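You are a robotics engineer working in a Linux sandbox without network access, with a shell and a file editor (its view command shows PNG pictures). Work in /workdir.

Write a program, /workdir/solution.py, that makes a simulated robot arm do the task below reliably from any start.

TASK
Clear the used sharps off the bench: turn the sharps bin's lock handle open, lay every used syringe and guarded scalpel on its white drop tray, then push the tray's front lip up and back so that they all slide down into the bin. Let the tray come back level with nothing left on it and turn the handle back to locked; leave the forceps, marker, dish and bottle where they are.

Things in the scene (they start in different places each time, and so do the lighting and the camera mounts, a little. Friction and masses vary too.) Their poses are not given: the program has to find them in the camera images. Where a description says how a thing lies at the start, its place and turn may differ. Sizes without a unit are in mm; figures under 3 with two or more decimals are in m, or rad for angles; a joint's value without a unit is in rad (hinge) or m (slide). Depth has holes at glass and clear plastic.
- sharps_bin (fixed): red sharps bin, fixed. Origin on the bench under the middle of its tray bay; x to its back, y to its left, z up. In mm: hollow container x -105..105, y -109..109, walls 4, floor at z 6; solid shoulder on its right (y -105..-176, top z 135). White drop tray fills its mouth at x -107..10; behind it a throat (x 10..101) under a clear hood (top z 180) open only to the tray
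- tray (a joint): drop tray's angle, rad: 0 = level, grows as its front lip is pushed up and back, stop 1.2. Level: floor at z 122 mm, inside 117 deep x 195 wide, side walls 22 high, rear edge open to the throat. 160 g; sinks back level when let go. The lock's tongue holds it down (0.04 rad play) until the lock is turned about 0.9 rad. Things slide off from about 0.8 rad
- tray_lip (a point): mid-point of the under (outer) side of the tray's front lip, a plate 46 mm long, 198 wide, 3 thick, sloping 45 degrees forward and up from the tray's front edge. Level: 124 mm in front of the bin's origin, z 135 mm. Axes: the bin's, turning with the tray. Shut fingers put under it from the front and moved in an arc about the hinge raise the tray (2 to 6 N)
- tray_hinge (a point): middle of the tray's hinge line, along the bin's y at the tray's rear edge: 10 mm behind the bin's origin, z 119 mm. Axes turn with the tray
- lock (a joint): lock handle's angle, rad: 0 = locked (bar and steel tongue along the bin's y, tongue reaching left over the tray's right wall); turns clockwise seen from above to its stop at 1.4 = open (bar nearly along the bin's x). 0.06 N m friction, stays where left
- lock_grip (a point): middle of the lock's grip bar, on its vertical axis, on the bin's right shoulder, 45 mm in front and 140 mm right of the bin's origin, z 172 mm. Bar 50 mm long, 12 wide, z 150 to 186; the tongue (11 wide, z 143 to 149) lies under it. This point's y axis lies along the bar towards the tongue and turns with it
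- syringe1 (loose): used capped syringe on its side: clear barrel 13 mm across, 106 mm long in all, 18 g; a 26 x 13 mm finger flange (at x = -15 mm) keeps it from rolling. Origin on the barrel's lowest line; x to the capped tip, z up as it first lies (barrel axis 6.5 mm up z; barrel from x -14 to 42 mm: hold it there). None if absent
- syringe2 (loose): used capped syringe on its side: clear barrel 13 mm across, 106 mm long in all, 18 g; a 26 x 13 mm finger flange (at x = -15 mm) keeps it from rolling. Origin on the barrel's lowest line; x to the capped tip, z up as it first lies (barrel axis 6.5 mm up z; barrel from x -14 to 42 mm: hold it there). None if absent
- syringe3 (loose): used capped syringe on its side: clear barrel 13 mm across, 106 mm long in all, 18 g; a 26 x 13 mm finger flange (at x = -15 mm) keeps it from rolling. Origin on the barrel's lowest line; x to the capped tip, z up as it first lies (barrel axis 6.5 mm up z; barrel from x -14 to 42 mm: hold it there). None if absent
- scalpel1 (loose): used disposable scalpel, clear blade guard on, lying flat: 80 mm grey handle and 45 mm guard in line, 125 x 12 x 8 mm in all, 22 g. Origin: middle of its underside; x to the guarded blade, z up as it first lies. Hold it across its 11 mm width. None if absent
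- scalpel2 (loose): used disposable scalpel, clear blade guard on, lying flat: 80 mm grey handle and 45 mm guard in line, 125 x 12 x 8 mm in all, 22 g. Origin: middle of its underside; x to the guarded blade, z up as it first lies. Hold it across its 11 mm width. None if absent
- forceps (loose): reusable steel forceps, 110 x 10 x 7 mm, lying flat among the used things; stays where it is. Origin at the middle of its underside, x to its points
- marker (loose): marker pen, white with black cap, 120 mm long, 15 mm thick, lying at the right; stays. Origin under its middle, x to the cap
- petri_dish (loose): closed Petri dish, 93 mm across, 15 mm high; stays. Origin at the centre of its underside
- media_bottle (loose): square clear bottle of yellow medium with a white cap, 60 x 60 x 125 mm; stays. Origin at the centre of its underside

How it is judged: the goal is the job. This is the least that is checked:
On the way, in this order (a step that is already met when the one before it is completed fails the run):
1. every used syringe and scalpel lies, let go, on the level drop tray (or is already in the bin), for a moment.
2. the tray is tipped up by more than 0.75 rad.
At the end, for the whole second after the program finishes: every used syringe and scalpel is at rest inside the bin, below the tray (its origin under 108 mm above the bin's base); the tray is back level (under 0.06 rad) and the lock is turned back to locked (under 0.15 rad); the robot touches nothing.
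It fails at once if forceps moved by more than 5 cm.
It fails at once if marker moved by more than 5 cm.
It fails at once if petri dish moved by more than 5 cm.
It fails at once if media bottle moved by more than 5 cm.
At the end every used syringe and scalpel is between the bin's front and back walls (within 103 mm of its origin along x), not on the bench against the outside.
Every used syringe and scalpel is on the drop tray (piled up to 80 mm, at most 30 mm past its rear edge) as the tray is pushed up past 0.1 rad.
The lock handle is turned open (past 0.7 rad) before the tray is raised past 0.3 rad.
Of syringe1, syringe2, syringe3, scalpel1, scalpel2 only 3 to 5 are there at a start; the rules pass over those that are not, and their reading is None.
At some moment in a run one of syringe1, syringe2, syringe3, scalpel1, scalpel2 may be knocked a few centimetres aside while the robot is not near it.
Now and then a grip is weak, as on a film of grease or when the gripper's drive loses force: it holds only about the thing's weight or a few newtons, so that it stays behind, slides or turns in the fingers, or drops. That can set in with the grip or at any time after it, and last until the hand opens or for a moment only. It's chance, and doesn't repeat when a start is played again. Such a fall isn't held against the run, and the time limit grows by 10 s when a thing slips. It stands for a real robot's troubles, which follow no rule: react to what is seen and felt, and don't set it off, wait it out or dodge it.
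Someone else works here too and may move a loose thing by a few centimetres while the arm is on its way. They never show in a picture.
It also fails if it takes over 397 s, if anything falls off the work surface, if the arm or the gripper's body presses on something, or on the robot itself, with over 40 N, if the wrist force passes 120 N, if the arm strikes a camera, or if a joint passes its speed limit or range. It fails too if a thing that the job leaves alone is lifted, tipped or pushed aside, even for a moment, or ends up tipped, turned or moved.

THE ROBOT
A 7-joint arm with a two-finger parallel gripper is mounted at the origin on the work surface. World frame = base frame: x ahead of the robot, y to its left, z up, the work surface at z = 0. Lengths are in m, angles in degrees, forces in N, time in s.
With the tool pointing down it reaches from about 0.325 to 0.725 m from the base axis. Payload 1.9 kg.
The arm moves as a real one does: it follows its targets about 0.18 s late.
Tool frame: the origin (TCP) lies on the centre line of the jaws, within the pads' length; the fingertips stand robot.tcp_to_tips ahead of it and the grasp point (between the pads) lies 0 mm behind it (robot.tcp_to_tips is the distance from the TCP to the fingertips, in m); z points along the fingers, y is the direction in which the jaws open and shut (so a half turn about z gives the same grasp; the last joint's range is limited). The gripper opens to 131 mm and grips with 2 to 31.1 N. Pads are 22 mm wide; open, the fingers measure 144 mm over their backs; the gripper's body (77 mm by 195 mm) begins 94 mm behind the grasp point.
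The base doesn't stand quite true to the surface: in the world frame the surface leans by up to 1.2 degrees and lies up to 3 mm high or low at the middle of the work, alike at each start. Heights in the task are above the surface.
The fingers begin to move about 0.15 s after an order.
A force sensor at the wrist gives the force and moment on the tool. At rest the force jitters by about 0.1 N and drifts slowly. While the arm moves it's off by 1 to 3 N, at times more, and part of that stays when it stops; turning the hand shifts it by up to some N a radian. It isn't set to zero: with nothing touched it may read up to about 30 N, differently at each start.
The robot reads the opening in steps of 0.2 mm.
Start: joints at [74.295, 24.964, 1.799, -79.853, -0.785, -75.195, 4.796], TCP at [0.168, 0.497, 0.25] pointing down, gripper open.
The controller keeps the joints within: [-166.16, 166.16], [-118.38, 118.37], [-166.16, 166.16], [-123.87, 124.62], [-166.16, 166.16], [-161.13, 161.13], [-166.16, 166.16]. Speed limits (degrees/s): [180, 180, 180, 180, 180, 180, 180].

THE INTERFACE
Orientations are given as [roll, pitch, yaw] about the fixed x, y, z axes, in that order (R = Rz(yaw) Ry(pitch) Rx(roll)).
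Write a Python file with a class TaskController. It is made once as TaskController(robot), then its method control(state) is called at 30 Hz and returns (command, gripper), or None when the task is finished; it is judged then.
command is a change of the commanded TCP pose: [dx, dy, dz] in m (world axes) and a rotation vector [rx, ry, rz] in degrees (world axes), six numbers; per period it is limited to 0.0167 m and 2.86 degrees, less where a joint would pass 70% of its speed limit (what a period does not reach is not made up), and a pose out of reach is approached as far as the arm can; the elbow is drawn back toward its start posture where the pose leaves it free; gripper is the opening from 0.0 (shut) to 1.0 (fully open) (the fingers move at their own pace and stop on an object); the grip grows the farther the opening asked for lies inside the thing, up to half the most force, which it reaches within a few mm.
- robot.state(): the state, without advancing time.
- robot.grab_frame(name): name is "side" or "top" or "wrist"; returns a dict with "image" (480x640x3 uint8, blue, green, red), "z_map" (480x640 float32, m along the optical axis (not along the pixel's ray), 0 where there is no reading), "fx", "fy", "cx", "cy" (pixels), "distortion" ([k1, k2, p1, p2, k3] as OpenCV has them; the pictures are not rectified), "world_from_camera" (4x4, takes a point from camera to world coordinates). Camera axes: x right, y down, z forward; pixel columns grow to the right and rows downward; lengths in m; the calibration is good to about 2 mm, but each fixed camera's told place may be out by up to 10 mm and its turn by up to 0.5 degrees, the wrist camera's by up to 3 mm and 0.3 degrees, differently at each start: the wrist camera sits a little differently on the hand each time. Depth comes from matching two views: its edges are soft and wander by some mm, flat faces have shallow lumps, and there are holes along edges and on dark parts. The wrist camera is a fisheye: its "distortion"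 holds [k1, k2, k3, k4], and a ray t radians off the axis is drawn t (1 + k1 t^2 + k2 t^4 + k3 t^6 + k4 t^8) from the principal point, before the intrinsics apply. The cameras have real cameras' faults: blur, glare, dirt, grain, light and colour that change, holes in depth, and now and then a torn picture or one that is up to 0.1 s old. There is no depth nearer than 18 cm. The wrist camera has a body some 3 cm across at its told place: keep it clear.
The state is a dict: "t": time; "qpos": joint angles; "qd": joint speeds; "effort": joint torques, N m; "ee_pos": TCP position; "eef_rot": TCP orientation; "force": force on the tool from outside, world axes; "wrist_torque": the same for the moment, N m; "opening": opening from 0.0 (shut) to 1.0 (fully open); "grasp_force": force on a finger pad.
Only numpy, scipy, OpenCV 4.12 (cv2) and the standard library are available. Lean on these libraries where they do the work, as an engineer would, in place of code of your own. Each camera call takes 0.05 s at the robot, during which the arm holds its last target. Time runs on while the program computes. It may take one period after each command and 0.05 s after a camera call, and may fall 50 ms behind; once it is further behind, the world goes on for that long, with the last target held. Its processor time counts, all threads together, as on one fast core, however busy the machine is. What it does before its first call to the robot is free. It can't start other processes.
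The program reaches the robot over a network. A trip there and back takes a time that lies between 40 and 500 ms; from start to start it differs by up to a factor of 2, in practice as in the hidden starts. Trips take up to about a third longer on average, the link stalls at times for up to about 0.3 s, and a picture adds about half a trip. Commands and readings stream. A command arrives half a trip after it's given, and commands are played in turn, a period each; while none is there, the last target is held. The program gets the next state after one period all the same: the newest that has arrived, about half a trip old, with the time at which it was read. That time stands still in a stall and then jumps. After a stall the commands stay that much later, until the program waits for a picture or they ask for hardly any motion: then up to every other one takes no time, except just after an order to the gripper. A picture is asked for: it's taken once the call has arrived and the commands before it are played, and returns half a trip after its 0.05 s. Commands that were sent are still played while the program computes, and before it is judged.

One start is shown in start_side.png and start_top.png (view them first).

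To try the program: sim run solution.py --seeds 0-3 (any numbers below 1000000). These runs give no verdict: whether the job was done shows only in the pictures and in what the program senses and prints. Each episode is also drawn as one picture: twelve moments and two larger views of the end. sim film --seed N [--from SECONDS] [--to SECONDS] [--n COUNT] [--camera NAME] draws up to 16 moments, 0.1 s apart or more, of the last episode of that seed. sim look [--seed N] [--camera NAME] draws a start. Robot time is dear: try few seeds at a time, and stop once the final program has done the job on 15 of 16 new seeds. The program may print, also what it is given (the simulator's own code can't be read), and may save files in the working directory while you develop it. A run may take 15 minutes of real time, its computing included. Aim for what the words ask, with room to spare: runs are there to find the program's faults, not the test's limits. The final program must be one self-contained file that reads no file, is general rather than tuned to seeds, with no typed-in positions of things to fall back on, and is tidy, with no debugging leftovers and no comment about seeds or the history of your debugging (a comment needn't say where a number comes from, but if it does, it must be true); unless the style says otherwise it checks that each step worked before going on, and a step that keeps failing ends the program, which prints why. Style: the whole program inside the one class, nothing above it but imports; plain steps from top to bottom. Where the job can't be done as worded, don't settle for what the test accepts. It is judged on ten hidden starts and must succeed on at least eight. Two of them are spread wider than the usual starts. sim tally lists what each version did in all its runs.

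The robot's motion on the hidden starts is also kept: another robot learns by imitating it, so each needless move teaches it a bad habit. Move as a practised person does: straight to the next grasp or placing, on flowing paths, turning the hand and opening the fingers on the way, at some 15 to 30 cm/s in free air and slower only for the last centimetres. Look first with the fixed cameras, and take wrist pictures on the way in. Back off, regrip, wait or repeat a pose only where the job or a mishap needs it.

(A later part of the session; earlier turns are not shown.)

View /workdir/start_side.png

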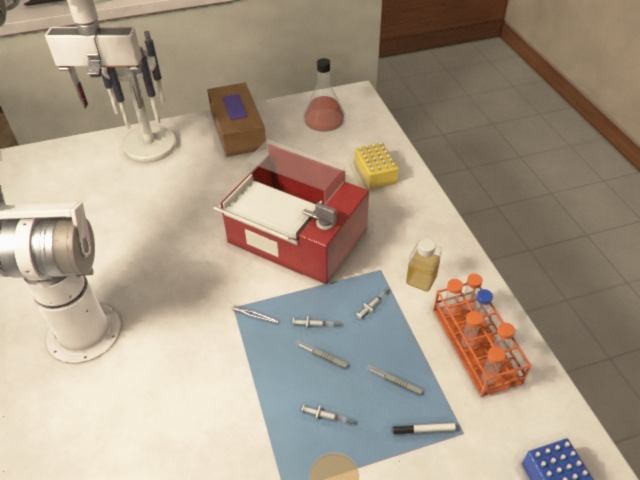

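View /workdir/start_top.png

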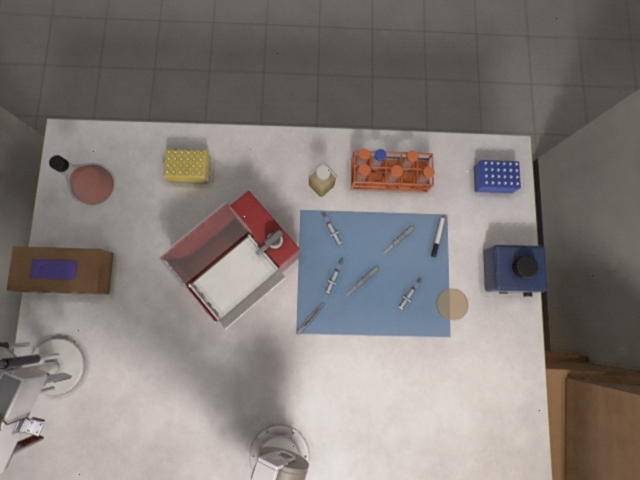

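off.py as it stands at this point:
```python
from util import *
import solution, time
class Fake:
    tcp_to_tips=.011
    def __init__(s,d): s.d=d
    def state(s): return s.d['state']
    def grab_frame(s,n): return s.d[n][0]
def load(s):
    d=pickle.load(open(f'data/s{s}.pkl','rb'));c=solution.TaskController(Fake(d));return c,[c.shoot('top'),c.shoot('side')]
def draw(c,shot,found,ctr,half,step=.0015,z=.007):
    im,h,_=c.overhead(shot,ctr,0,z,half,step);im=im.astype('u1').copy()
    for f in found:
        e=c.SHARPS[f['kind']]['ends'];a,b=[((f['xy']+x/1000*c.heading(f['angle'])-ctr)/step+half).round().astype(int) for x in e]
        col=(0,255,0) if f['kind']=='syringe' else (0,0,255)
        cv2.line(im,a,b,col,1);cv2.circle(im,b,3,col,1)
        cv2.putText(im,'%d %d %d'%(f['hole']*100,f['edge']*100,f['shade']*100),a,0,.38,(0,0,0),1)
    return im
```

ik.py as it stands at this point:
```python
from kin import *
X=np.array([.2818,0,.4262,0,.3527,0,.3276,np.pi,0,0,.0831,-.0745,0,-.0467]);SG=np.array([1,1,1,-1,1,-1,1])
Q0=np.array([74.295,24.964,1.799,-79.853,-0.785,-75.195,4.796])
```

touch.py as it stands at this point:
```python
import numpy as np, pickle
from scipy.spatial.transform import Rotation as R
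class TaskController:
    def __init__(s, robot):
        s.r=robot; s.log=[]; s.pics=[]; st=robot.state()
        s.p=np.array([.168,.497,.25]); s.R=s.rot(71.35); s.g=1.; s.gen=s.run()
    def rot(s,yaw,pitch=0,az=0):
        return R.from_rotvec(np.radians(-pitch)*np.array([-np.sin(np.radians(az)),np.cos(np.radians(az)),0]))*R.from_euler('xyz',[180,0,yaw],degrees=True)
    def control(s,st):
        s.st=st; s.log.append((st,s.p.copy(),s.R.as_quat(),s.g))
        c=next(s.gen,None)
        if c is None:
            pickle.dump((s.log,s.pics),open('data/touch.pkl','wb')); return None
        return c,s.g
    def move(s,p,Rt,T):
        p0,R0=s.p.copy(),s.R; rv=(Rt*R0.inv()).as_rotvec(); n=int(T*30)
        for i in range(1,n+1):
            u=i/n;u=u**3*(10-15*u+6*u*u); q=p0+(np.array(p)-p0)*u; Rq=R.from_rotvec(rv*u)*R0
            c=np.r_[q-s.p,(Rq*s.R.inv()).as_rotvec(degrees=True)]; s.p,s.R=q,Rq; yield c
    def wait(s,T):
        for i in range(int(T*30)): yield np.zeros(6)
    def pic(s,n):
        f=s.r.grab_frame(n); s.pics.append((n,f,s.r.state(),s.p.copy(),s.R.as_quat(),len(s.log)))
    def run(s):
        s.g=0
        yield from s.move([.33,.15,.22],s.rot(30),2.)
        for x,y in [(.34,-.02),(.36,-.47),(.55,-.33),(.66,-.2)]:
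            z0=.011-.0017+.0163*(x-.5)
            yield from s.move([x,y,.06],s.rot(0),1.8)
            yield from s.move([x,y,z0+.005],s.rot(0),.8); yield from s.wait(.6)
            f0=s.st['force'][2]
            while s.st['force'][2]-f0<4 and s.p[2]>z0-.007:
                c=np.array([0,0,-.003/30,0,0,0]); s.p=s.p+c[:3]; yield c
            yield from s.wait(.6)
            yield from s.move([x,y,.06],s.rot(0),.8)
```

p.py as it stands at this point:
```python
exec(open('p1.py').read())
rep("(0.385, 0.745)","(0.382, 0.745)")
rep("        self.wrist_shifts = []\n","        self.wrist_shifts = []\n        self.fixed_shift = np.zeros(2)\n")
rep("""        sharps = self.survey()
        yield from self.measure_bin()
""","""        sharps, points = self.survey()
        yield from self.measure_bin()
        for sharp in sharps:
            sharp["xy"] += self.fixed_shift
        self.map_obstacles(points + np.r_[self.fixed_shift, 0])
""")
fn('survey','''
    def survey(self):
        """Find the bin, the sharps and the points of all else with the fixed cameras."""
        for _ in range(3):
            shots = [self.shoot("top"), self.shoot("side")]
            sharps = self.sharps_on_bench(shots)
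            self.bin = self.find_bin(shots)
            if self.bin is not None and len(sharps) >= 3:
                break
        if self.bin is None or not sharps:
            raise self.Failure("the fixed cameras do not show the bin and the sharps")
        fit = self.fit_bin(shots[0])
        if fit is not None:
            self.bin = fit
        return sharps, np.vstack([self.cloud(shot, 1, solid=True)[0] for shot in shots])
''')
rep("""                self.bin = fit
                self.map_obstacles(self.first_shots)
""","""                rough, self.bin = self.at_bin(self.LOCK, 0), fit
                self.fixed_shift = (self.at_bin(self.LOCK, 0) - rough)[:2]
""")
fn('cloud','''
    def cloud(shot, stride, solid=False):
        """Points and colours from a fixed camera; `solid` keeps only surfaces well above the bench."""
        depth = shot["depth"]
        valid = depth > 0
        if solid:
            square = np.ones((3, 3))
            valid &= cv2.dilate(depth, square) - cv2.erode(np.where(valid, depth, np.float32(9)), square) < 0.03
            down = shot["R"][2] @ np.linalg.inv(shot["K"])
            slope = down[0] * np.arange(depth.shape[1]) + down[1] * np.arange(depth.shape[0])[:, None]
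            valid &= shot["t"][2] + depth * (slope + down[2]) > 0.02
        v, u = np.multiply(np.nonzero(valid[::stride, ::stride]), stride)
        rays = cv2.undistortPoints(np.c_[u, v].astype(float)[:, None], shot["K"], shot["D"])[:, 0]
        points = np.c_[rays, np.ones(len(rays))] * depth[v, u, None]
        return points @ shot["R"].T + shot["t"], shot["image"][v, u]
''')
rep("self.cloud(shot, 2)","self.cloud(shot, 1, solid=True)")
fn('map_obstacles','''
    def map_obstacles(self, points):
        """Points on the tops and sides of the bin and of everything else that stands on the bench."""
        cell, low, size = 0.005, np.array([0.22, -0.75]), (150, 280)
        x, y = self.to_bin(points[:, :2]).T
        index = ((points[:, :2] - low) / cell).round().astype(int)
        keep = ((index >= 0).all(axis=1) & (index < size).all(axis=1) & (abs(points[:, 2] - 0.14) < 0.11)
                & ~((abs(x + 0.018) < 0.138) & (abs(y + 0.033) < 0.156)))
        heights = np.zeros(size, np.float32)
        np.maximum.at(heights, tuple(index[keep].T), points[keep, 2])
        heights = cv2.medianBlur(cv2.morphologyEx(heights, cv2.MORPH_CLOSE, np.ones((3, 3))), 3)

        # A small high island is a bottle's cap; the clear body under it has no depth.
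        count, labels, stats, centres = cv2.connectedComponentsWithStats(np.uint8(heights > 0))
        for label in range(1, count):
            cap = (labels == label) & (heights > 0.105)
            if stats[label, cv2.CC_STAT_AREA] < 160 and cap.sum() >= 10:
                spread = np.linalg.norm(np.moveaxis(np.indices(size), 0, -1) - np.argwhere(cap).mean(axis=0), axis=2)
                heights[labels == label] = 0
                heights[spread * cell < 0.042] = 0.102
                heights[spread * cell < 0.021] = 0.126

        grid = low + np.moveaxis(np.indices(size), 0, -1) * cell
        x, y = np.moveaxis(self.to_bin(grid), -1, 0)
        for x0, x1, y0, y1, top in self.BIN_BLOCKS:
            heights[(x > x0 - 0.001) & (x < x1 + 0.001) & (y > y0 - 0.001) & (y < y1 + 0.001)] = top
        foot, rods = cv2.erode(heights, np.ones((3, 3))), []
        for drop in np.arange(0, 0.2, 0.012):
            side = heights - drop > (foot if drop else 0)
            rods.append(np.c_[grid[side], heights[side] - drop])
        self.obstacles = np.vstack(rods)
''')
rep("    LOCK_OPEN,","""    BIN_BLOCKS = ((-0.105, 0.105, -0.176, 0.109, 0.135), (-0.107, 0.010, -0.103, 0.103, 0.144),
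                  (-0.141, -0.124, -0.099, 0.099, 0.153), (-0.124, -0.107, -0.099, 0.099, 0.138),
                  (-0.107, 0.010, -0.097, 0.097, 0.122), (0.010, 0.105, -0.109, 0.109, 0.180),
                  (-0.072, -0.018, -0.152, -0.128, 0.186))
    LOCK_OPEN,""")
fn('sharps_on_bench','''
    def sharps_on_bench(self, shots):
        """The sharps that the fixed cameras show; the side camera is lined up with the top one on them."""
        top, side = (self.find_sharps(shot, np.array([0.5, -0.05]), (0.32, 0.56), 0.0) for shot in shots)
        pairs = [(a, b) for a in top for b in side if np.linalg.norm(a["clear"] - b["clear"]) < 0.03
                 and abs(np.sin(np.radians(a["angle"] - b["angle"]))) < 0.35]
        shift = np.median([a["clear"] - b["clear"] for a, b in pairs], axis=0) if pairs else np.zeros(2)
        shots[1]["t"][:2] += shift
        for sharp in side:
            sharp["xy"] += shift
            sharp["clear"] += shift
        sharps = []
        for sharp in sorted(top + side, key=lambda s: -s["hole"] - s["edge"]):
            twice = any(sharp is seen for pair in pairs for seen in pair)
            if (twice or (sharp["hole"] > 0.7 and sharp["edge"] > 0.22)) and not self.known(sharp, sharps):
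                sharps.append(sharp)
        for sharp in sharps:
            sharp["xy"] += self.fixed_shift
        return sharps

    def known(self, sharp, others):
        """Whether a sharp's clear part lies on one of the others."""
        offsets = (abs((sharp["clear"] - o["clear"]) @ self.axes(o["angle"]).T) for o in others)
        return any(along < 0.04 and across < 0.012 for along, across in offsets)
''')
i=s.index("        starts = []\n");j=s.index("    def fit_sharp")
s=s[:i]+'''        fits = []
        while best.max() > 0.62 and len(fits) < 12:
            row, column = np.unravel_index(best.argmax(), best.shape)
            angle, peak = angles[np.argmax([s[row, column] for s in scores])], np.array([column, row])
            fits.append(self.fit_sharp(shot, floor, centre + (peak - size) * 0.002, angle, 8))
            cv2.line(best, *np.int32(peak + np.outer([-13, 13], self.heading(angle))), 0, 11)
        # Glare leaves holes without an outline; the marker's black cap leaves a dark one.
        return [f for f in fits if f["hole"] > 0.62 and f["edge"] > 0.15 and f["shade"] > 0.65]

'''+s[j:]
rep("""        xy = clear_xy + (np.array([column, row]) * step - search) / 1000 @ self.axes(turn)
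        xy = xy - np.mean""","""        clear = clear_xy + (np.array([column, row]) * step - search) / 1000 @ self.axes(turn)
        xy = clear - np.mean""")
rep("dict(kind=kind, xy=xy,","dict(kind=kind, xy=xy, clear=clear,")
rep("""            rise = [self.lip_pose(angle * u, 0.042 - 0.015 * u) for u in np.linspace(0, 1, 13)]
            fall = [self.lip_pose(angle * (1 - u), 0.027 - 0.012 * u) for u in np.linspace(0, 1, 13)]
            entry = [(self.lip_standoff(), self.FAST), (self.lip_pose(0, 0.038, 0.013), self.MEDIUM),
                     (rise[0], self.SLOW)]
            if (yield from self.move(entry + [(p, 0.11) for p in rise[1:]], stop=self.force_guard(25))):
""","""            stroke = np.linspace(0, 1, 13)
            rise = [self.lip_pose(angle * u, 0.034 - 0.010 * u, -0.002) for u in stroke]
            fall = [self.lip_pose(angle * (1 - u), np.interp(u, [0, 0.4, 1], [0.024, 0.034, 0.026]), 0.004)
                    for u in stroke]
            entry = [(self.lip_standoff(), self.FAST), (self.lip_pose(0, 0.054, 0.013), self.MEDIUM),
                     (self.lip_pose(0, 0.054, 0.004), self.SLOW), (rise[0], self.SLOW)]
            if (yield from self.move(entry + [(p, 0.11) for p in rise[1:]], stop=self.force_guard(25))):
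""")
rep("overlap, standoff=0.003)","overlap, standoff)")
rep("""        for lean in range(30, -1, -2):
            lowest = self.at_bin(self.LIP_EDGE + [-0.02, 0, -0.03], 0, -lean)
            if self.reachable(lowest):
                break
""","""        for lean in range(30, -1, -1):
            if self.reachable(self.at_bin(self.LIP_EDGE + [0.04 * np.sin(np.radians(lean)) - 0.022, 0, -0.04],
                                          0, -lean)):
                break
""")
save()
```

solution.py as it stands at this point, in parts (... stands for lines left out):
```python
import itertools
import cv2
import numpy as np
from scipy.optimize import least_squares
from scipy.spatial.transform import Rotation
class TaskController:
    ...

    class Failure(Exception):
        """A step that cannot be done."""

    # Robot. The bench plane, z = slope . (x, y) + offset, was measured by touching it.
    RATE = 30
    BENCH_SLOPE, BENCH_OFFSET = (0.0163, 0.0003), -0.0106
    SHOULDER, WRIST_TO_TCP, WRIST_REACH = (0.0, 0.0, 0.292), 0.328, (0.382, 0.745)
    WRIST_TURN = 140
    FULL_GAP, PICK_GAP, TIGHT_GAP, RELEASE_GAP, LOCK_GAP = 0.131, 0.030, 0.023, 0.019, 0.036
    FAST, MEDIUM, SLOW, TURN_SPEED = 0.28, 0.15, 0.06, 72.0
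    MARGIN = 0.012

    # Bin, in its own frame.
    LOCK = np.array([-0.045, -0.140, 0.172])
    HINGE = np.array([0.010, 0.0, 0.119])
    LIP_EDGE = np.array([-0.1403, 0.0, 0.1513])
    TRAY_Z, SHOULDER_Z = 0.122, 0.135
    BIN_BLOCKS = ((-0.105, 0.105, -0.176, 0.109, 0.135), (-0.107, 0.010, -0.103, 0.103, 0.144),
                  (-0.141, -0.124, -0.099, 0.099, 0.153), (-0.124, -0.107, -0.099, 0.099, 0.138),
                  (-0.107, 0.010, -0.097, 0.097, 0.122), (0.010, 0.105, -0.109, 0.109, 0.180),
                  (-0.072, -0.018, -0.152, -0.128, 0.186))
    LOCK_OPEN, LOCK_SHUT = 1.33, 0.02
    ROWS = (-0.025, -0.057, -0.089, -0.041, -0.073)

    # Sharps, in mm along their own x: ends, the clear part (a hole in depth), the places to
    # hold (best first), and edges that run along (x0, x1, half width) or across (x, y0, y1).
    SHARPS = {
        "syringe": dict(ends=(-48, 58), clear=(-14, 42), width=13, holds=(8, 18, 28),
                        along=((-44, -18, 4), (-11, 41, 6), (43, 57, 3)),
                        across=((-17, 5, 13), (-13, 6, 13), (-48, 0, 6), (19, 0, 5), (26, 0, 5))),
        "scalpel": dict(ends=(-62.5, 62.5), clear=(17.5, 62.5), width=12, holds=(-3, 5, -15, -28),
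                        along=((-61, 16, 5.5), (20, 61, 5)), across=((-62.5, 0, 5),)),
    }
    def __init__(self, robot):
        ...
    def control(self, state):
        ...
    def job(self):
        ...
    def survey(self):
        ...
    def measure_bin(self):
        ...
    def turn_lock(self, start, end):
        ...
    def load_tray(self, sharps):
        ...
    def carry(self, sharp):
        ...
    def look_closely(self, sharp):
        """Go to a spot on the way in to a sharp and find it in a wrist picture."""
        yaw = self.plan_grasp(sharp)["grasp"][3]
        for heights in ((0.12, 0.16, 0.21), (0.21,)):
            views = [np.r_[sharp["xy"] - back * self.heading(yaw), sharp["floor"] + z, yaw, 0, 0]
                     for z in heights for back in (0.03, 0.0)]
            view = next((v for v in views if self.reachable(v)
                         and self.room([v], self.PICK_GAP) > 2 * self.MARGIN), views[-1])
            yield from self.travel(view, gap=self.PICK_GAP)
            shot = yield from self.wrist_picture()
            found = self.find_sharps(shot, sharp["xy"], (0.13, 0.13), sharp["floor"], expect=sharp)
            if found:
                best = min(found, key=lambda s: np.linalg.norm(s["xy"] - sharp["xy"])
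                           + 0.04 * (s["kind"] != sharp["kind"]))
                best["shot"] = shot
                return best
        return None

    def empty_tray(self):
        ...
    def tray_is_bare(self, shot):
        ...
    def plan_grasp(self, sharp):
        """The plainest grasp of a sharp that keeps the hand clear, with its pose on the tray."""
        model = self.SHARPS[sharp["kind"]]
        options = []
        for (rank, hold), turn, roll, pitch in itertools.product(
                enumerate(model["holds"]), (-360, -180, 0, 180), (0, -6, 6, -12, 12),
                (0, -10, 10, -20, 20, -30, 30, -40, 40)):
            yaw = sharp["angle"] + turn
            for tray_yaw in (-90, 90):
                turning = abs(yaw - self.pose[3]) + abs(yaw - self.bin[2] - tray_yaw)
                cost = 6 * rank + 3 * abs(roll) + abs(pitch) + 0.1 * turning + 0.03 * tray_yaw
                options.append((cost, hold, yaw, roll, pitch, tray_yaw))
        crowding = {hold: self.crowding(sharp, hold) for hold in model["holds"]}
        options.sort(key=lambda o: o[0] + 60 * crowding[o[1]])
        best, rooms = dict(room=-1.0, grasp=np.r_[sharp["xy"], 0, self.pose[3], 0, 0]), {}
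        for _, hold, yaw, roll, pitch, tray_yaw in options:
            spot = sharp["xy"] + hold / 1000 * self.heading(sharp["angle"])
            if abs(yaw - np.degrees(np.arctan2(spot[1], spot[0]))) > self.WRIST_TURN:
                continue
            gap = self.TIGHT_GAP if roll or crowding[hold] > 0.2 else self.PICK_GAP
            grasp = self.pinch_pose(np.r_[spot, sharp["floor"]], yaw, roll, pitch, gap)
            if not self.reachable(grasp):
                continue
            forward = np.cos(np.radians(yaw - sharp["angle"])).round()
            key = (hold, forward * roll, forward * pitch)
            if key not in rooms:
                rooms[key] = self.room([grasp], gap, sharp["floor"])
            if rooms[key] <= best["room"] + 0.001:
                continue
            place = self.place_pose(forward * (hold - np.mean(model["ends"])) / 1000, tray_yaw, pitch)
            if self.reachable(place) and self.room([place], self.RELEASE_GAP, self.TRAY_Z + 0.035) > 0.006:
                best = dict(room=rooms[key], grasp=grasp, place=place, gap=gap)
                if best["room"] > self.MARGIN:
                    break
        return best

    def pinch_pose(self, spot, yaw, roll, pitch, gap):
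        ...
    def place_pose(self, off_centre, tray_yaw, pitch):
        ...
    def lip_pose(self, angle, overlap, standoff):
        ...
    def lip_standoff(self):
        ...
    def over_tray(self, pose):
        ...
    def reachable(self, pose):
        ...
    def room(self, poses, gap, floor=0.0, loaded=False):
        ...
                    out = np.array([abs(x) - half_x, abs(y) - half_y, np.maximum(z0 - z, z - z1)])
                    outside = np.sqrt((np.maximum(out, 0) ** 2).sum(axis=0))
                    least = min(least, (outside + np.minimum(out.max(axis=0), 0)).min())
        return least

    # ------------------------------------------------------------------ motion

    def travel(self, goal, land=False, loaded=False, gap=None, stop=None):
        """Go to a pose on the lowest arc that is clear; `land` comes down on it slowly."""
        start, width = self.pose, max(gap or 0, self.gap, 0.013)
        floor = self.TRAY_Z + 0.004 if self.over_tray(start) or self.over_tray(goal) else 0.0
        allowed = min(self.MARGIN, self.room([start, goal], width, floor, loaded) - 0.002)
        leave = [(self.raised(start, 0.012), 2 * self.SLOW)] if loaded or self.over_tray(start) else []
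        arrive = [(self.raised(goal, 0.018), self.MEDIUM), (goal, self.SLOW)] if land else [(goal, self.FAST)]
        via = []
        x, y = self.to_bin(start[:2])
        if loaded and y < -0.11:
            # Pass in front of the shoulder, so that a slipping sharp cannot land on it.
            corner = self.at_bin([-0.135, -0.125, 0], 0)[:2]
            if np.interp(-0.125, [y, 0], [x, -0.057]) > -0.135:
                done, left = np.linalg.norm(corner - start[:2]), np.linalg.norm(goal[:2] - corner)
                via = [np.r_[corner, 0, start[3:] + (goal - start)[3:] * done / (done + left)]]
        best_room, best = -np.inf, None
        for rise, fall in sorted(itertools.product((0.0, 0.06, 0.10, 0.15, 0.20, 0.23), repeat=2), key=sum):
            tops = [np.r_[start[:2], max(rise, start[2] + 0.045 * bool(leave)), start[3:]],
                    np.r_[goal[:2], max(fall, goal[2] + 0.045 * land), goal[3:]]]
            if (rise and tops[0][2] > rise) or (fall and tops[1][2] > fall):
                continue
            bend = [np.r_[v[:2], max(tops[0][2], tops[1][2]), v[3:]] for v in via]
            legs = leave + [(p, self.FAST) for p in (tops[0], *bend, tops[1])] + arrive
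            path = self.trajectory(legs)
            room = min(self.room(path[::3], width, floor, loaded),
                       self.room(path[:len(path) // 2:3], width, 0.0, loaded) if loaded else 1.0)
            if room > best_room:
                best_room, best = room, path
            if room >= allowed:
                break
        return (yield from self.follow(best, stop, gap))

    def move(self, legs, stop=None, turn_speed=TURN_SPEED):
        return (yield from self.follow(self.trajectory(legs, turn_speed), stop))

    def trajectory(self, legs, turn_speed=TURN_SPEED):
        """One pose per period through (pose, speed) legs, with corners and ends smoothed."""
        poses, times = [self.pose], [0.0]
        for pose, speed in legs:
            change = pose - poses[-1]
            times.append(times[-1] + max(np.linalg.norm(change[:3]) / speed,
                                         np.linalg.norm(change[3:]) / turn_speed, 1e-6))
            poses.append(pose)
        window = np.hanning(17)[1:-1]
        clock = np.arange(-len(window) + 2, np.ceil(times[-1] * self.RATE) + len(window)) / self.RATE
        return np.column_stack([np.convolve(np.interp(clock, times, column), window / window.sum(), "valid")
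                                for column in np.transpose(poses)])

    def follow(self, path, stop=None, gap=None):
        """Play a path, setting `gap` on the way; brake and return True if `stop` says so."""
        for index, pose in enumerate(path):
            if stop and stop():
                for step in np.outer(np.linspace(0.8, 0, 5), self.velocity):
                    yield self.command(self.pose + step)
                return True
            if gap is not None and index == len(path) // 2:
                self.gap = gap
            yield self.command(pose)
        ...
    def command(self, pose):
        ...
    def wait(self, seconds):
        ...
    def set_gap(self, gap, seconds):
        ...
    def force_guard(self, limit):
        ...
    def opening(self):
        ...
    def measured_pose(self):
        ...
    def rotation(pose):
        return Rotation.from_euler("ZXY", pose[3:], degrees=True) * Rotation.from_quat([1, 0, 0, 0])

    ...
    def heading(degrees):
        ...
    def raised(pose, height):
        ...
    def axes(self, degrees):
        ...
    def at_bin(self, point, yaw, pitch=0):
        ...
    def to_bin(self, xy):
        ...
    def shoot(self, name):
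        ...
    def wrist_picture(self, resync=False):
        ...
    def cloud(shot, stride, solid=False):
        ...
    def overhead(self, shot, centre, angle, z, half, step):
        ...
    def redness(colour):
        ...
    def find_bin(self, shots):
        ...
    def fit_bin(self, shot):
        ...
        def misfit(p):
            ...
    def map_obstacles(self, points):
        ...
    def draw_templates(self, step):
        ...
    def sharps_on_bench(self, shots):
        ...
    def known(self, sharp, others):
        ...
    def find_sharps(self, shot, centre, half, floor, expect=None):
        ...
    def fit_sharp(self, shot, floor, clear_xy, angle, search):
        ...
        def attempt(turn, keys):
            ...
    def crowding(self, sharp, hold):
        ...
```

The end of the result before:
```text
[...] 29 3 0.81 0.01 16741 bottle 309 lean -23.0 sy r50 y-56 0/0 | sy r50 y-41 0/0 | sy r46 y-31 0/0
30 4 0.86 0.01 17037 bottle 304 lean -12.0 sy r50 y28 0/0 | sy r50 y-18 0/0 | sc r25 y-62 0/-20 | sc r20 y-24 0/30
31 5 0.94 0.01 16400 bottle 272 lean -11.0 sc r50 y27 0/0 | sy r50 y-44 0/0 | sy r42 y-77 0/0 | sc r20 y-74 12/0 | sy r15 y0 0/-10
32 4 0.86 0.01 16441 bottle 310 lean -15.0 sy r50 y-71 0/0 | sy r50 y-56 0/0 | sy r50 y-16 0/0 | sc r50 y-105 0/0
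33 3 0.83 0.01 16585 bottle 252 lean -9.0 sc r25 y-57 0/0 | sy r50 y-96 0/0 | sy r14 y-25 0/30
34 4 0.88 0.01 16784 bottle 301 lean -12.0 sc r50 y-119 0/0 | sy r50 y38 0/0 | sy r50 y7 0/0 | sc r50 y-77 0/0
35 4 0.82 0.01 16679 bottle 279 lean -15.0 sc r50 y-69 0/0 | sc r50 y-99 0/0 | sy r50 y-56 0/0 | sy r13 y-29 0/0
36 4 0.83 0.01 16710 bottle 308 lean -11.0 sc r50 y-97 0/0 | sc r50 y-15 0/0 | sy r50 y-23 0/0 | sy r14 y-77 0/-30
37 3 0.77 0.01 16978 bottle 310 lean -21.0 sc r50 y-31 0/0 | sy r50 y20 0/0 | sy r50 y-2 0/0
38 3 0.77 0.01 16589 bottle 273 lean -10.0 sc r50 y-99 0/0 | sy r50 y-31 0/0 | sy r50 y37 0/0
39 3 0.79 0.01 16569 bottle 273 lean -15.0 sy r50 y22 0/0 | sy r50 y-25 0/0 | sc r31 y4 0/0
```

```bash
cd /workdir; mkdir -p runs; cat > devtail.py <<'E'


import pickle, time
_Base = TaskController
class TaskController(_Base):
    def __init__(s, robot):
        s.L=[]; s.S=[]; s.E=[]
        super().__init__(robot)
    def ev(s,*a):
        s.E.append((s.state['t'],len(s.L))+a)
    def shoot(s,name):
        shot=super().shoot(name); s.S.append((dict(shot,t=shot['t'].copy()),s.pose.copy(),s.gap,len(s.L),s.robot.state(),None if getattr(s,'bin',None) is None else s.bin.copy())); return shot
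    def look_closely(s,sharp):
        r=yield from super().look_closely(sharp)
        s.ev('look',{k:v for k,v in sharp.items() if k!='shot'},r and {k:v for k,v in r.items() if k!='shot'},len(s.S)-1)
        if r: print('%.1f'%s.state['t'],r['kind'],'d',np.round((r['xy']-sharp['xy'])*1000),'%.0f'%((r['angle']-sharp['angle']+180)%360-180),'h%.2f e%.2f s%.2f'%(r['hole'],r['edge'],r['shade']),end=' ')
        return r
    def plan_grasp(s,sharp):
        p=super().plan_grasp(sharp)
        if 'shot' in sharp: print('room %.0f'%(p['room']*1000),np.round(p['grasp'][3:]),p.get('gap'),[round(float(s.crowding(sharp,h)),2) for h in s.SHARPS[sharp['kind']]['holds']]); s.ev('plan',p)
        return p
    def control(s,st):
        try: r=super().control(st)
        except Exception:
            import traceback; print(traceback.format_exc()); r=None
        s.L.append((st,s.pose.copy(),s.gap,s.measured_pose(),s.steps.gi_yieldfrom.__name__ if s.steps.gi_yieldfrom else ''))
        if r is None:
            f0=np.array(s.L[0][0]['force']);pk={}
            for l in s.L: pk[l[4]]=max(pk.get(l[4],0),round(float(np.linalg.norm(l[0]['force']-f0))))
            print(pk,'shift',np.round(s.fixed_shift*1000,1),'wrist',np.round(np.array(s.wrist_shifts)*1000,1).tolist())
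            pickle.dump(dict(L=s.L,S=s.S,E=s.E,bin=s.bin,obs=getattr(s,'obstacles',None)),open('runs/last_%.2f.pkl'%time.time(),'wb'))
        return r
E
cat > go.sh <<'E'
#!/bin/bash
cat solution.py devtail.py > dev.py
for s in "$@"; do sim run dev.py --seeds $s-$s | grep -v '^1 run'; mv runs/last_* runs/r$s.pkl; done
E
chmod +x go.sh; ./go.sh 4
```

```text
seed 4: stopped at 11.62 s: joint 7 passed its speed limit (11.62 s, 1.08 s of it while the program computed)
  peaks (forces smoothed over 0.04 s; joint_speed as a share of its limit): {'wrist_N': 117.21, 'joint_speed': 2.22}
seed 4 drawn, picture: /workdir/pics/film_43_4.png
mv: cannot stat 'runs/last_*': No such file or directory
```

```bash
cd /workdir; sim film --seed 4 --from 6 --to 11.6 --n 12
```

View /workdir/pics/film_43_4.png

```text
picture: /workdir/pics/part_0_4.png
```

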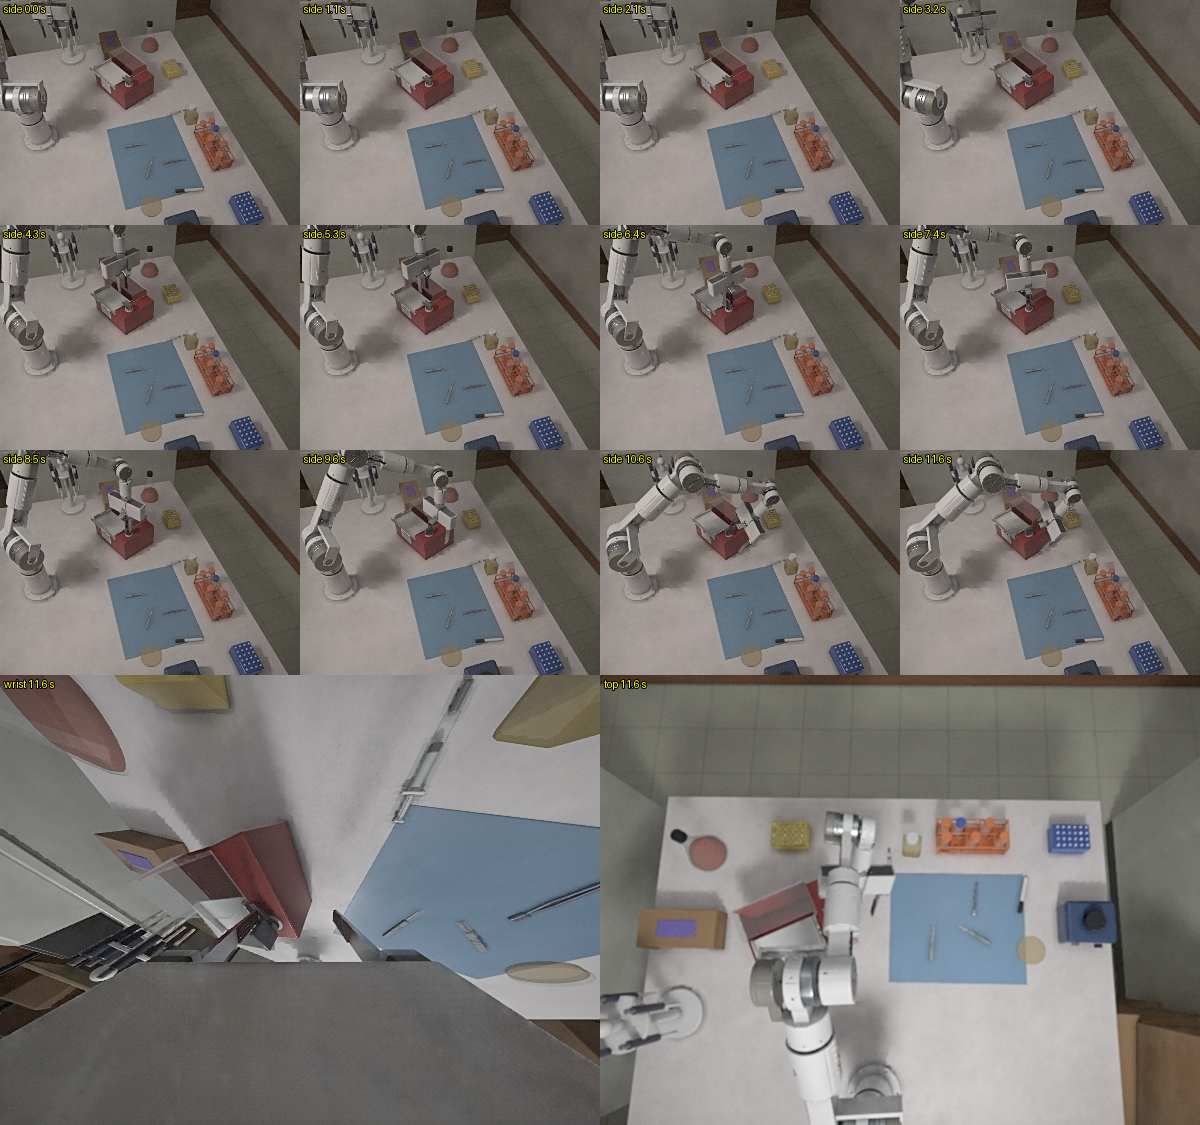

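```bash
cd /workdir; cat > p.py <<'E'
exec(open('p1.py').read())
fn('travel','''
    def travel(self, goal, land=False, loaded=False, gap=None, stop=None):
        """Go to a pose on the lowest arc that is clear; `land` comes down on it slowly."""
        start, width = self.pose, max(self.gap, 0.013)
        allowed = np.clip(self.room([start, goal], width, loaded) - 0.002, 0.004, self.MARGIN)
        tight = loaded or self.room([start], width) < self.MARGIN
        leave = [(self.raised(start, 0.015), 2 * self.SLOW)] if tight else []
        arrive = [(self.raised(goal, 0.016), self.MEDIUM), (goal, self.SLOW)] if land else [(goal, self.FAST)]
        bend = []
        x, y = self.to_bin(start[:2])
        if loaded and y < -0.125 and np.interp(-0.125, [y, 0], [x, -0.057]) > -0.135:
            # Pass in front of the shoulder, so that a slipping sharp cannot land on it.
            corner = self.at_bin([-0.135, -0.125, 0], 0)[:2]
            done, left = np.linalg.norm(corner - start[:2]), np.linalg.norm(goal[:2] - corner)
            bend = [np.r_[corner, 0, start[3:] + (goal - start)[3:] * done / (done + left)]]
        heights = (0.05, 0.09, 0.13, 0.17, 0.20, 0.22, 0.25)
        rises, falls = ([low] + [h for h in heights if h > low + 0.01]
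                        for low in (start[2] + 0.045 * tight, goal[2] + 0.045 * land))
        best_room, best = -np.inf, None
        for rise, fall in sorted(itertools.product(rises, falls), key=sum):
            tops = [self.raised(start, rise - start[2]), *(self.raised(b, max(rise, fall)) for b in bend),
                    self.raised(goal, fall - goal[2])]
            path = self.trajectory(leave + [(top, self.FAST) for top in tops] + arrive)
            aside = np.min([np.abs((path - end) / [0.002, 0.002, np.inf, 2, 2, 2]).max(axis=1)
                            for end in (start, goal)], axis=0) > 1
            room = self.room(path[aside][::2], width, loaded, give_up=best_room)
            if room > best_room:
                best_room, best = room, path
            if room >= allowed:
                break
        return (yield from self.follow(best, stop, gap))
''')
fn('room','''
    def room(self, poses, gap, loaded=False, floor=0.0, give_up=-np.inf):
        """The least distance, over the poses, from the hand to obstacles higher than `floor`."""
        boxes = [(0.0385, 0.0975, -0.20, -0.094), (0.02, gap / 2 + 0.04, -0.094, -0.08),
                 (0.012, gap / 2 + 0.018, -0.08, -0.035), (0.011, gap / 2 + 0.011, -0.035, self.tips)]
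        points, least = self.obstacles[self.obstacles[:, 2] > floor + 0.004], 0.05
        for pose in poses:
            near = points[points[:, 2] > pose[2] - 0.04] - pose[:3]
            near = near[(abs(near[:, 0]) < 0.16) & (abs(near[:, 1]) < 0.16)]
            if len(near):
                in_hand = self.rotation(pose).as_matrix().T @ near.T
                least = min(least, *(self.box_distance(in_hand, *box) for box in boxes))
                if loaded:
                    level = np.vstack([self.axes(pose[3]) @ near[:, :2].T, near[:, 2]])
                    least = min(least, self.box_distance(level, 0.075, 0.013, -0.013, 0.003))
            if least <= give_up:
                break
        return least

    @staticmethod
    def box_distance(points, half_x, half_y, z0, z1):
        x, y, z = points
        out = np.array([abs(x) - half_x, abs(y) - half_y, np.maximum(z0 - z, z - z1)])
        return (np.sqrt((np.maximum(out, 0) ** 2).sum(axis=0)) + np.minimum(out.max(axis=0), 0)).min()
''')
rep('self.room([grasp], gap, sharp["floor"])','self.room([grasp], gap, floor=sharp["floor"])')
rep('self.RELEASE_GAP, self.TRAY_Z + 0.035)','self.RELEASE_GAP, floor=self.TRAY_Z + 0.035)')
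save()
E
python3 p.py
cat > dry.py <<'E'
from off import *
from ik import fk,X,SG,Q0,R
import sys
class Dry(solution.TaskController):
    def measured_pose(s): return s.pose.copy() if hasattr(s,'pose') else super().measured_pose()
    def measure_bin(s):
        s.gap=s.LOCK_GAP
        yield from s.move([(s.at_bin(s.LOCK + [0, 0.035, 0.075], 90), s.FAST)])
    def wrist_picture(s,resync=False):
        yield from s.wait(.2); return None
    def look_closely(s,sharp):
        s.cur=sharp; return (yield from super().look_closely(sharp))
    def find_sharps(s,shot,*a,**k):
        if shot is None: return [dict(s.cur)]
        return [] if s.laid else super().find_sharps(shot,*a,**k)
    def crowding(s,*a): return 0.
    def tray_is_bare(s,*a): return True
    def count_on_tray(s,*a): return s.laid
    def opening(s): return .012
    def follow(s,path,stop=None,gap=None):
        if hasattr(s,'obstacles'):
            s.segs.append((path,s.gap,round(1000*s.room(path[6:-8:2],max(s.gap,.013))),time.process_time()-s.t0))
        r=yield from super().follow(path,stop,gap); s.t0=time.process_time(); return r
def ikrun(c,poses):
    q=Q0.copy();Q=[]
    for p in poses:
        P=c.lean.apply(p[:3])+[0,0,c.BENCH_OFFSET];Rt=c.lean*c.rotation(p)
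        for it in range(2):
            pp,Rm=fk(np.vstack([q,q+np.eye(7)*.01]),X,SG);Rs=R.from_matrix(Rm)
            J=np.hstack([pp[1:]-pp[0],(Rs[1:]*Rs[0].inv()).as_rotvec()]).T/.01
            e=np.r_[P-pp[0],(Rt*Rs[0].inv()).as_rotvec()];Ji=np.linalg.pinv(J)
            q=q+Ji@e+(np.eye(7)-Ji@J)@((Q0-q)*np.array([0,0,1,0,0,0,0]))*.02
        Q.append(q)
    return np.array(Q)
if __name__=='__main__':
  for sd in map(int,sys.argv[1:]):
    d=pickle.load(open(f'data/s{sd}.pkl','rb'));c=Dry(Fake(d));c.segs=[];c.t0=time.process_time();P=[]
    while c.control(d['state']) is not None: P.append(c.pose)
    P=np.array(P);Q=ikrun(c,P)
    print(sd,'T %.0f'%(len(P)/30),'qmin',Q.min(0).round(),'qmax',Q.max(0).round(),'qd',(abs(np.diff(Q[3:],axis=0)).max(0)*30).round())
    print('   ',' '.join('%d/%.0f%s'%(r,p[:,2].max()*100,'(%.2fs)'%t if t>.1 else '') for p,g,r,t in c.segs))
E
OMP_NUM_THREADS=1 python3 dry.py 4 0 12 15 17 23 30 33 36 | grep -v Done
python3 - <<'E'
s=open('devtail.py').read()
s=s.replace("        super().__init__(robot)","        s.fh=open('runs/last_%.2f.pkl'%time.time(),'wb'); s.n=[0,0,0]\n        super().__init__(robot)")
s=s.replace("        if r is None:\n","""        if r is None or len(s.L)%15==0:
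            pickle.dump((s.L[s.n[0]:],s.S[s.n[1]:],s.E[s.n[2]:]),s.fh); s.fh.flush(); s.n=[len(s.L),len(s.S),len(s.E)]
        if r is None:
""")
s=s[:s.index("            pickle.dump(dict(")]+"        return r\n"
open('devtail.py','w').write(s)
open('off.py','a').write('''
def run(s):
    fh=open(f'runs/r{s}.pkl','rb');L,S,E=[],[],[]
    try:
        while 1:
            a,b,c=pickle.load(fh);L+=a;S+=b;E+=c
    except EOFError: pass
    return L,S,E
''')
E
```

```text
3 3
4 T 42 qmin [ -29.    3.  -33. -125.  -17.  -75.  -95.] qmax [ 74.  52.  14. -54.   5. -29. 119.] qd [ 55.  32.  33.  71.  24. 118. 103.]
    -11/25 -11/18 -11/24 16/12 7/22 7/24 50/12 5/22 8/24 50/12 2/20 -1/20 -10/25 -6/25 -11/23 -11/18 -11/24
3 3
0 T 42 qmin [ -36.    4.  -23. -124.  -20.  -80. -119.] qmax [ 74.  49.  13. -55.   8. -23. 112.] qd [ 54.  37.  24.  79.  25. 119.  95.]
    -11/25 -11/18 -11/24 50/12 6/22 7/22 16/12 6/25 6/19 50/12 2/20 -1/19 -11/25 -8/25 -11/23 -11/18 -11/24
5 5
12 T 57 qmin [ -36.    4.  -22. -123.   -7.  -79. -120.] qmax [ 74.  59.  17. -56.  29. -35. 104.] qd [53. 34. 33. 53. 60. 51. 82.]
    -10/25 -11/18 -11/23 16/12 7/22 5/22 50/12 7/20 8/19 50/12 2/24 -1/19 50/12 18/22 16/22 18/12 18/22 14/20 -11/25 -5/25 -11/23 -11/18 -10/24
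4 4
15 T 47 qmin [ -25.    5.  -20. -123.  -17.  -86. -111.] qmax [ 74.  52.  13. -50.  35. -11.  96.] qd [ 78.  43.  62.  92. 103. 108. 176.]
    -11/25 -11/18 -11/23 10/12 6/20 5/19 50/12 7/21 8/18 27/12 2/18 -1/21 15/12 15/22 12/21 -11/24 -9/24 -11/23 -11/18 -10/24
4 4
17 T 46 qmin [ -24.    5.  -17. -122.  -11.  -85. -118.] qmax [ 74.  58.  14. -56.  30. -22.  94.] qd [ 74.  41.  34.  82.  68.  90. 149.]
    -11/25 -11/18 -10/24 50/12 5/24 5/24 32/12 7/22 6/19 13/16 2/19 -1/19 50/12 17/19 14/19 -11/25 -10/25 -10/23 -11/18 -11/24
3 3
23 T 44 qmin [ -42.    4.  -13. -125.   -7.  -75.  -97.] qmax [ 74.  61.  16. -52.   7. -35. 106.] qd [36. 31. 17. 50. 14. 51. 76.]
    -11/25 -11/18 -10/24 32/12 7/22 7/24 50/12 6/18 8/18 42/12 3/18 0/20 -10/25 -5/25 -10/23 -11/18 -11/24
4 4
30 T 48 qmin [ -38.    4.  -14. -123.  -26. -102. -119.] qmax [ 74.  67.  14. -44.  26. -30. 104.] qd [ 39.  67.  37. 105.  44. 107. 126.]
    -11/25 -11/18 -10/24 50/12 5/22 7/18 50/12 6/22 8/18 20/12 2/20 -1/18 26/12 19/25 15/19 -11/25 -8/25 -10/23 -11/18 -10/24
3 3
33 T 40 qmin [ -26.    4.  -15. -124.   -7.  -95. -108.] qmax [ 74.  61.  13. -58.  29. -32.  90.] qd [38. 62. 31. 93. 20. 99. 87.]
    -10/25 -11/18 -10/22 14/12 7/22 4/18 50/12 7/20 8/18 25/12 2/21 -1/20 -10/25 -6/25 -10/23 -11/18 -10/24
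4 4
36 T 50 qmin [ -32.    4.  -12. -125.  -33.  -80. -108.] qmax [ 74.  61.  13. -44.   7. -29. 100.] qd [67. 30. 51. 67. 43. 72. 83.]
    -11/25 -11/18 -11/24 17/12 7/22 7/18 50/12 6/18 7/21 50/12 2/22 -1/19 50/12 19/22 17/19 -11/25 -7/25 -11/23 -11/18 -11/24
```

```bash
cd /workdir; cat > p.py <<'E'
exec(open('p1.py').read())
rep("""    SHOULDER, WRIST_TO_TCP, WRIST_REACH = (0.0, 0.0, 0.292), 0.328, (0.382, 0.745)
    WRIST_TURN = 140
""","""    ARM_SHOULDER, UPPER_ARM, FOREARM, WRIST_TO_TCP = (0.005, 0.0, 0.292), 0.426, 0.353, 0.328
    WRIST_TURN, JOINT_SPEED = 140, 85.0
""")
rep("ROWS = (-0.025, -0.057, -0.089, -0.041, -0.073)","ROWS = (-0.025, -0.056, -0.087, -0.0405, -0.0715)")
rep("""(-0.141, -0.124, -0.099, 0.099, 0.153), (-0.124, -0.107, -0.099, 0.099, 0.138),
                  (-0.107, 0.010, -0.097, 0.097, 0.122),""","""(-0.141, -0.124, -0.099, 0.099, 0.153), (-0.124, -0.107, -0.099, 0.099, 0.138),
                  (-0.112, 0.010, -0.097, 0.097, 0.122),""")
fn('reachable','''
    def joints(self, poses):
        """Rough joint angles, leaving out the third, of an arm that keeps its elbow up."""
        poses = np.atleast_2d(poses)
        hand = self.rotation(poses)
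        x, y, z = (poses[:, :3] - hand.apply([0, 0, self.WRIST_TO_TCP]) - self.ARM_SHOULDER).T
        a, b = self.UPPER_ARM, self.FOREARM
        elbow = np.arccos(np.clip((x * x + y * y + z * z - a * a - b * b) / (2 * a * b), -1, 1))
        base = np.arctan2(y, x)
        lift = np.arctan2(np.hypot(x, y), z) - np.arctan2(b * np.sin(elbow), a + b * np.cos(elbow))
        forearm = Rotation.from_euler("ZY", np.c_[base, lift + elbow])
        wrist = (forearm.inv() * hand * Rotation.from_quat([0, 0, 1, 0])).as_euler("ZYZ")
        return np.degrees(np.c_[base, lift, elbow, wrist])

    def reachable(self, poses, slack=0.0):
        """Whether the elbow is off its limits and the wrist is well bent."""
        _, _, elbow, twist, bend, _ = self.joints(poses).T
        return bool(np.all((elbow > 32 - 3 * slack) & (elbow < 122 + slack) & (abs(twist) < 75) & (bend > 24 - slack)))
''')
rep('''Rotation.from_euler("ZXY", pose[3:], degrees=True) *''','''Rotation.from_euler("ZXY", pose[..., 3:], degrees=True) *''')
fn('trajectory','''
    def trajectory(self, legs, turn_speed=TURN_SPEED):
        """One pose per period through (pose, speed) legs, with corners and ends smoothed."""
        poses, speeds = [self.pose], []
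        for pose, speed in legs:
            poses.extend(np.linspace(poses[-1], pose, 9)[1:])
            speeds.extend([speed] * 8)
        changes = np.diff(poses, axis=0)
        swings = np.diff(np.unwrap(self.joints(poses), period=360, axis=0), axis=0)
        durations = np.max([np.linalg.norm(changes[:, :3], axis=1) / speeds,
                            np.linalg.norm(changes[:, 3:], axis=1) / turn_speed,
                            abs(swings).max(axis=1) / self.JOINT_SPEED], axis=0)
        times = np.r_[0, np.cumsum(durations + 1e-6)]
        window = np.hanning(17)[1:-1]
        clock = np.arange(-len(window) + 2, np.ceil(times[-1] * self.RATE) + len(window)) / self.RATE
        return np.column_stack([np.convolve(np.interp(clock, times, column), window / window.sum(), "valid")
                                for column in np.transpose(poses)])
''')
rep("""        allowed = np.clip(self.room([start, goal], width, loaded) - 0.002, 0.004, self.MARGIN)
        tight = loaded or self.room([start], width) < self.MARGIN
""","""        at_ends = [max(self.room([end], width, loaded), 0.002) for end in (start, goal)]
        tight = loaded or at_ends[0] < self.MARGIN
""")
rep("""            aside = np.min([np.abs((path - end) / [0.002, 0.002, np.inf, 2, 2, 2]).max(axis=1)
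                            for end in (start, goal)], axis=0) > 1
            room = self.room(path[aside][::2], width, loaded, give_up=best_room)
            if room > best_room:
                best_room, best = room, path
            if room >= allowed:
                break
""","""            # Straight above either end the hand is as free as it is there; the margin grows from that.
            aside = np.array([np.linalg.norm((path - end) * [1, 1, 0, 0.001, 0.002, 0.002], axis=1)
                              for end in (start, goal)])
            margins = np.minimum((0.3 * aside + np.c_[at_ends] - 0.003).min(axis=0), self.MARGIN)
            spare = 0.0 if self.reachable(path, slack=4) else -0.02
            for pose, margin in list(zip(path, margins))[:0:-2]:
                if spare > best_spare and min(np.linalg.norm((pose - end)[:2]) for end in (start, goal)) > 0.002:
                    spare = min(spare, self.room([pose], width, loaded) - margin)
            if spare > best_spare:
                best_spare, best = spare, path
            if spare >= 0:
                break
        if best_spare < -0.025:
            raise self.Failure("there is no clear way for the hand")
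""")
rep("best_room, best = -np.inf, None\n        for rise","best_spare, best = -np.inf, None\n        for rise")
rep(", floor=0.0, give_up=-np.inf)",", floor=0.0)")
rep("""            if least <= give_up:
                break
""","")
rep("""        points, least = self.obstacles[self.obstacles[:, 2] > floor + 0.004], 0.05
        for pose in poses:
            near = points[points[:, 2] > pose[2] - 0.04] - pose[:3]
            near = near[(abs(near[:, 0]) < 0.16) & (abs(near[:, 1]) < 0.16)]
            if len(near):
                in_hand = self.rotation(pose).as_matrix().T @ near.T
                least = min(least, *(self.box_distance(in_hand, *box) for box in boxes))
                if loaded:
                    level = np.vstack([self.axes(pose[3]) @ near[:, :2].T, near[:, 2]])
                    least = min(least, self.box_distance(level, 0.075, 0.013, -0.013, 0.003))
        return least
""","""        near = self.obstacles[self.obstacles[:, 2] > max(floor + 0.004, pose[2] - 0.04)] - pose[:3]
        near = near[(abs(near[:, 0]) < 0.16) & (abs(near[:, 1]) < 0.16)]
        if not len(near):
            return 0.05
        in_hand = self.rotation(pose).as_matrix().T @ near.T
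        distances = [self.box_distance(in_hand, *box) for box in boxes]
        if loaded:
            level = np.vstack([self.axes(pose[3]) @ near[:, :2].T, near[:, 2]])
            distances.append(self.box_distance(level, 0.075, 0.013, -0.013, 0.003))
        return min(0.05, *distances)
""")
rep('''def room(self, poses, gap''','''def room(self, pose, gap''')
rep("The least distance, over the poses, from the hand to","The least distance from the hand, and what it carries, to")
import re
s=re.sub(r"self\.room\(\[(\w+)\]",r"self.room(\1",s)
rep("""        yaw = self.plan_grasp(sharp)["grasp"][3]
""","""        yaw, *tilt = self.plan_grasp(sharp)["grasp"][3:]
""")
rep("""yaw, 0, 0]
                     for z in heights for back in (0.03, 0.0)]""","""yaw, *lean]
                     for lean in ((0, 0), tilt) for z in heights for back in (0.03, 0.0)]""")
rep("for lean in range(30, -1, -1):","for lean in range(24, -1, -1):")
save()
E
python3 p.py; sed -i 's/round(1000\*s.room(path\[6:-8:2\],max(s.gap,.013)))/round(1000*min(s.room(p,max(s.gap,.013)) for p in path[6:-8:2]))/' dry.py; OMP_NUM_THREADS=1 python3 dry.py 4 0 12 15 17 23 30 33 36 | grep -v Done
```

```text
3 3
4 T 43 qmin [ -29.    4.  -33. -124.  -17.  -75.  -95.] qmax [ 74.  52.  14. -54.   5. -29. 119.] qd [55. 33. 33. 52. 23. 83. 88.]
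    -11/25 -11/18 -11/24 17/12 7/22 7/22 50/12 5/22 8/24 50/12 5/20 6/20 -10/25 -5/25 -11/23 -11/18 -11/24
3 3
0 T 42 qmin [ -36.    4.  -22. -123.  -20.  -80. -119.] qmax [ 74.  49.  13. -55.   8. -23. 111.] qd [50. 33. 25. 71. 21. 85. 84.]
    -11/25 -11/18 -11/21 50/12 6/22 7/22 16/12 6/22 8/21 50/12 7/20 6/19 -11/25 -8/25 -11/23 -11/18 -11/24
5 5
12 T 57 qmin [ -36.    5.  -22. -123.   -7.  -79. -120.] qmax [ 74.  59.  17. -56.  29. -35. 104.] qd [52. 34. 32. 50. 59. 48. 80.]
    -10/25 -11/18 -11/23 16/12 7/22(0.11s) 8/22 50/12 6/22 8/21 50/12 6/24 7/21 50/12 18/22 16/22 18/12 18/22 14/20 -10/25 -5/25 -11/23 -11/18 -10/24
A sharp was out of the hand's reach; looking again.
4 3
15 T 43 qmin [ -22.   10.  -15. -116.  -11.  -86. -111.] qmax [ 74.  52.  13. -50.  12. -23.  90.] qd [34. 35. 22. 75. 33. 82. 83.]
    -11/25 -11/18 -11/22 48/12 50/12 5/24 7/20 27/12 7/22(0.12s) 8/22 15/12 6/22 5/19 -11/25 -8/25 -11/23 -11/18 -10/24
4 4
17 T 47 qmin [ -24.    6.  -17. -121.  -10.  -87. -118.] qmax [ 74.  58.  14. -52.  29. -24.  94.] qd [66. 39. 30. 74. 55. 80. 87.]
    -11/25 -11/18 -10/24 50/12 7/24 7/22 32/12 7/22 8/19 13/16 7/19 6/21 50/12 17/19 15/19 -11/25 -10/25 -10/23 -11/18 -11/24
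3 3
23 T 45 qmin [ -42.    4.  -13. -124.   -6.  -75.  -97.] qmax [ 74.  61.  17. -52.   7. -36. 106.] qd [36. 31. 17. 49. 14. 46. 75.]
    -11/25 -11/18 -10/24 32/12 7/22 7/24 50/12 7/22 8/19 42/12 5/20 6/20 -10/25 -5/25 -10/23 -11/18 -11/24
4 4
30 T 49 qmin [ -37.    5.  -13. -122.  -26. -105. -119.] qmax [ 74.  67.  14. -44.  25. -32. 103.] qd [36. 50. 34. 79. 29. 84. 88.]
    -11/25 -11/18 -10/24 50/12 5/22 7/19 50/12 7/22 8/19 20/12 7/25 6/22 26/12 19/22 16/19 -11/25 -8/25 -10/23 -11/18 -10/24
3 3
33 T 41 qmin [ -26.    5.  -15. -123.   -7.  -96. -108.] qmax [ 74.  61.  13. -58.  29. -33.  90.] qd [36. 51. 27. 78. 20. 83. 84.]
    -10/25 -11/18 -10/22 14/12 5/22 7/24 50/12 5/22 8/19 25/12 6/20 6/20 -10/25 -6/25 -10/23 -11/18 -10/24
4 4
36 T 51 qmin [ -32.    4.  -12. -124.  -33.  -82. -108.] qmax [ 74.  61.  13. -44.   7. -30. 100.] qd [61. 30. 47. 64. 39. 68. 80.]
    -11/25 -11/18 -11/24 17/12 6/25 7/24 50/12 7/22 8/18 50/12 7/22 6/19 50/12 19/22 17/19 -11/25 -7/25 -11/23 -11/18 -11/24
```

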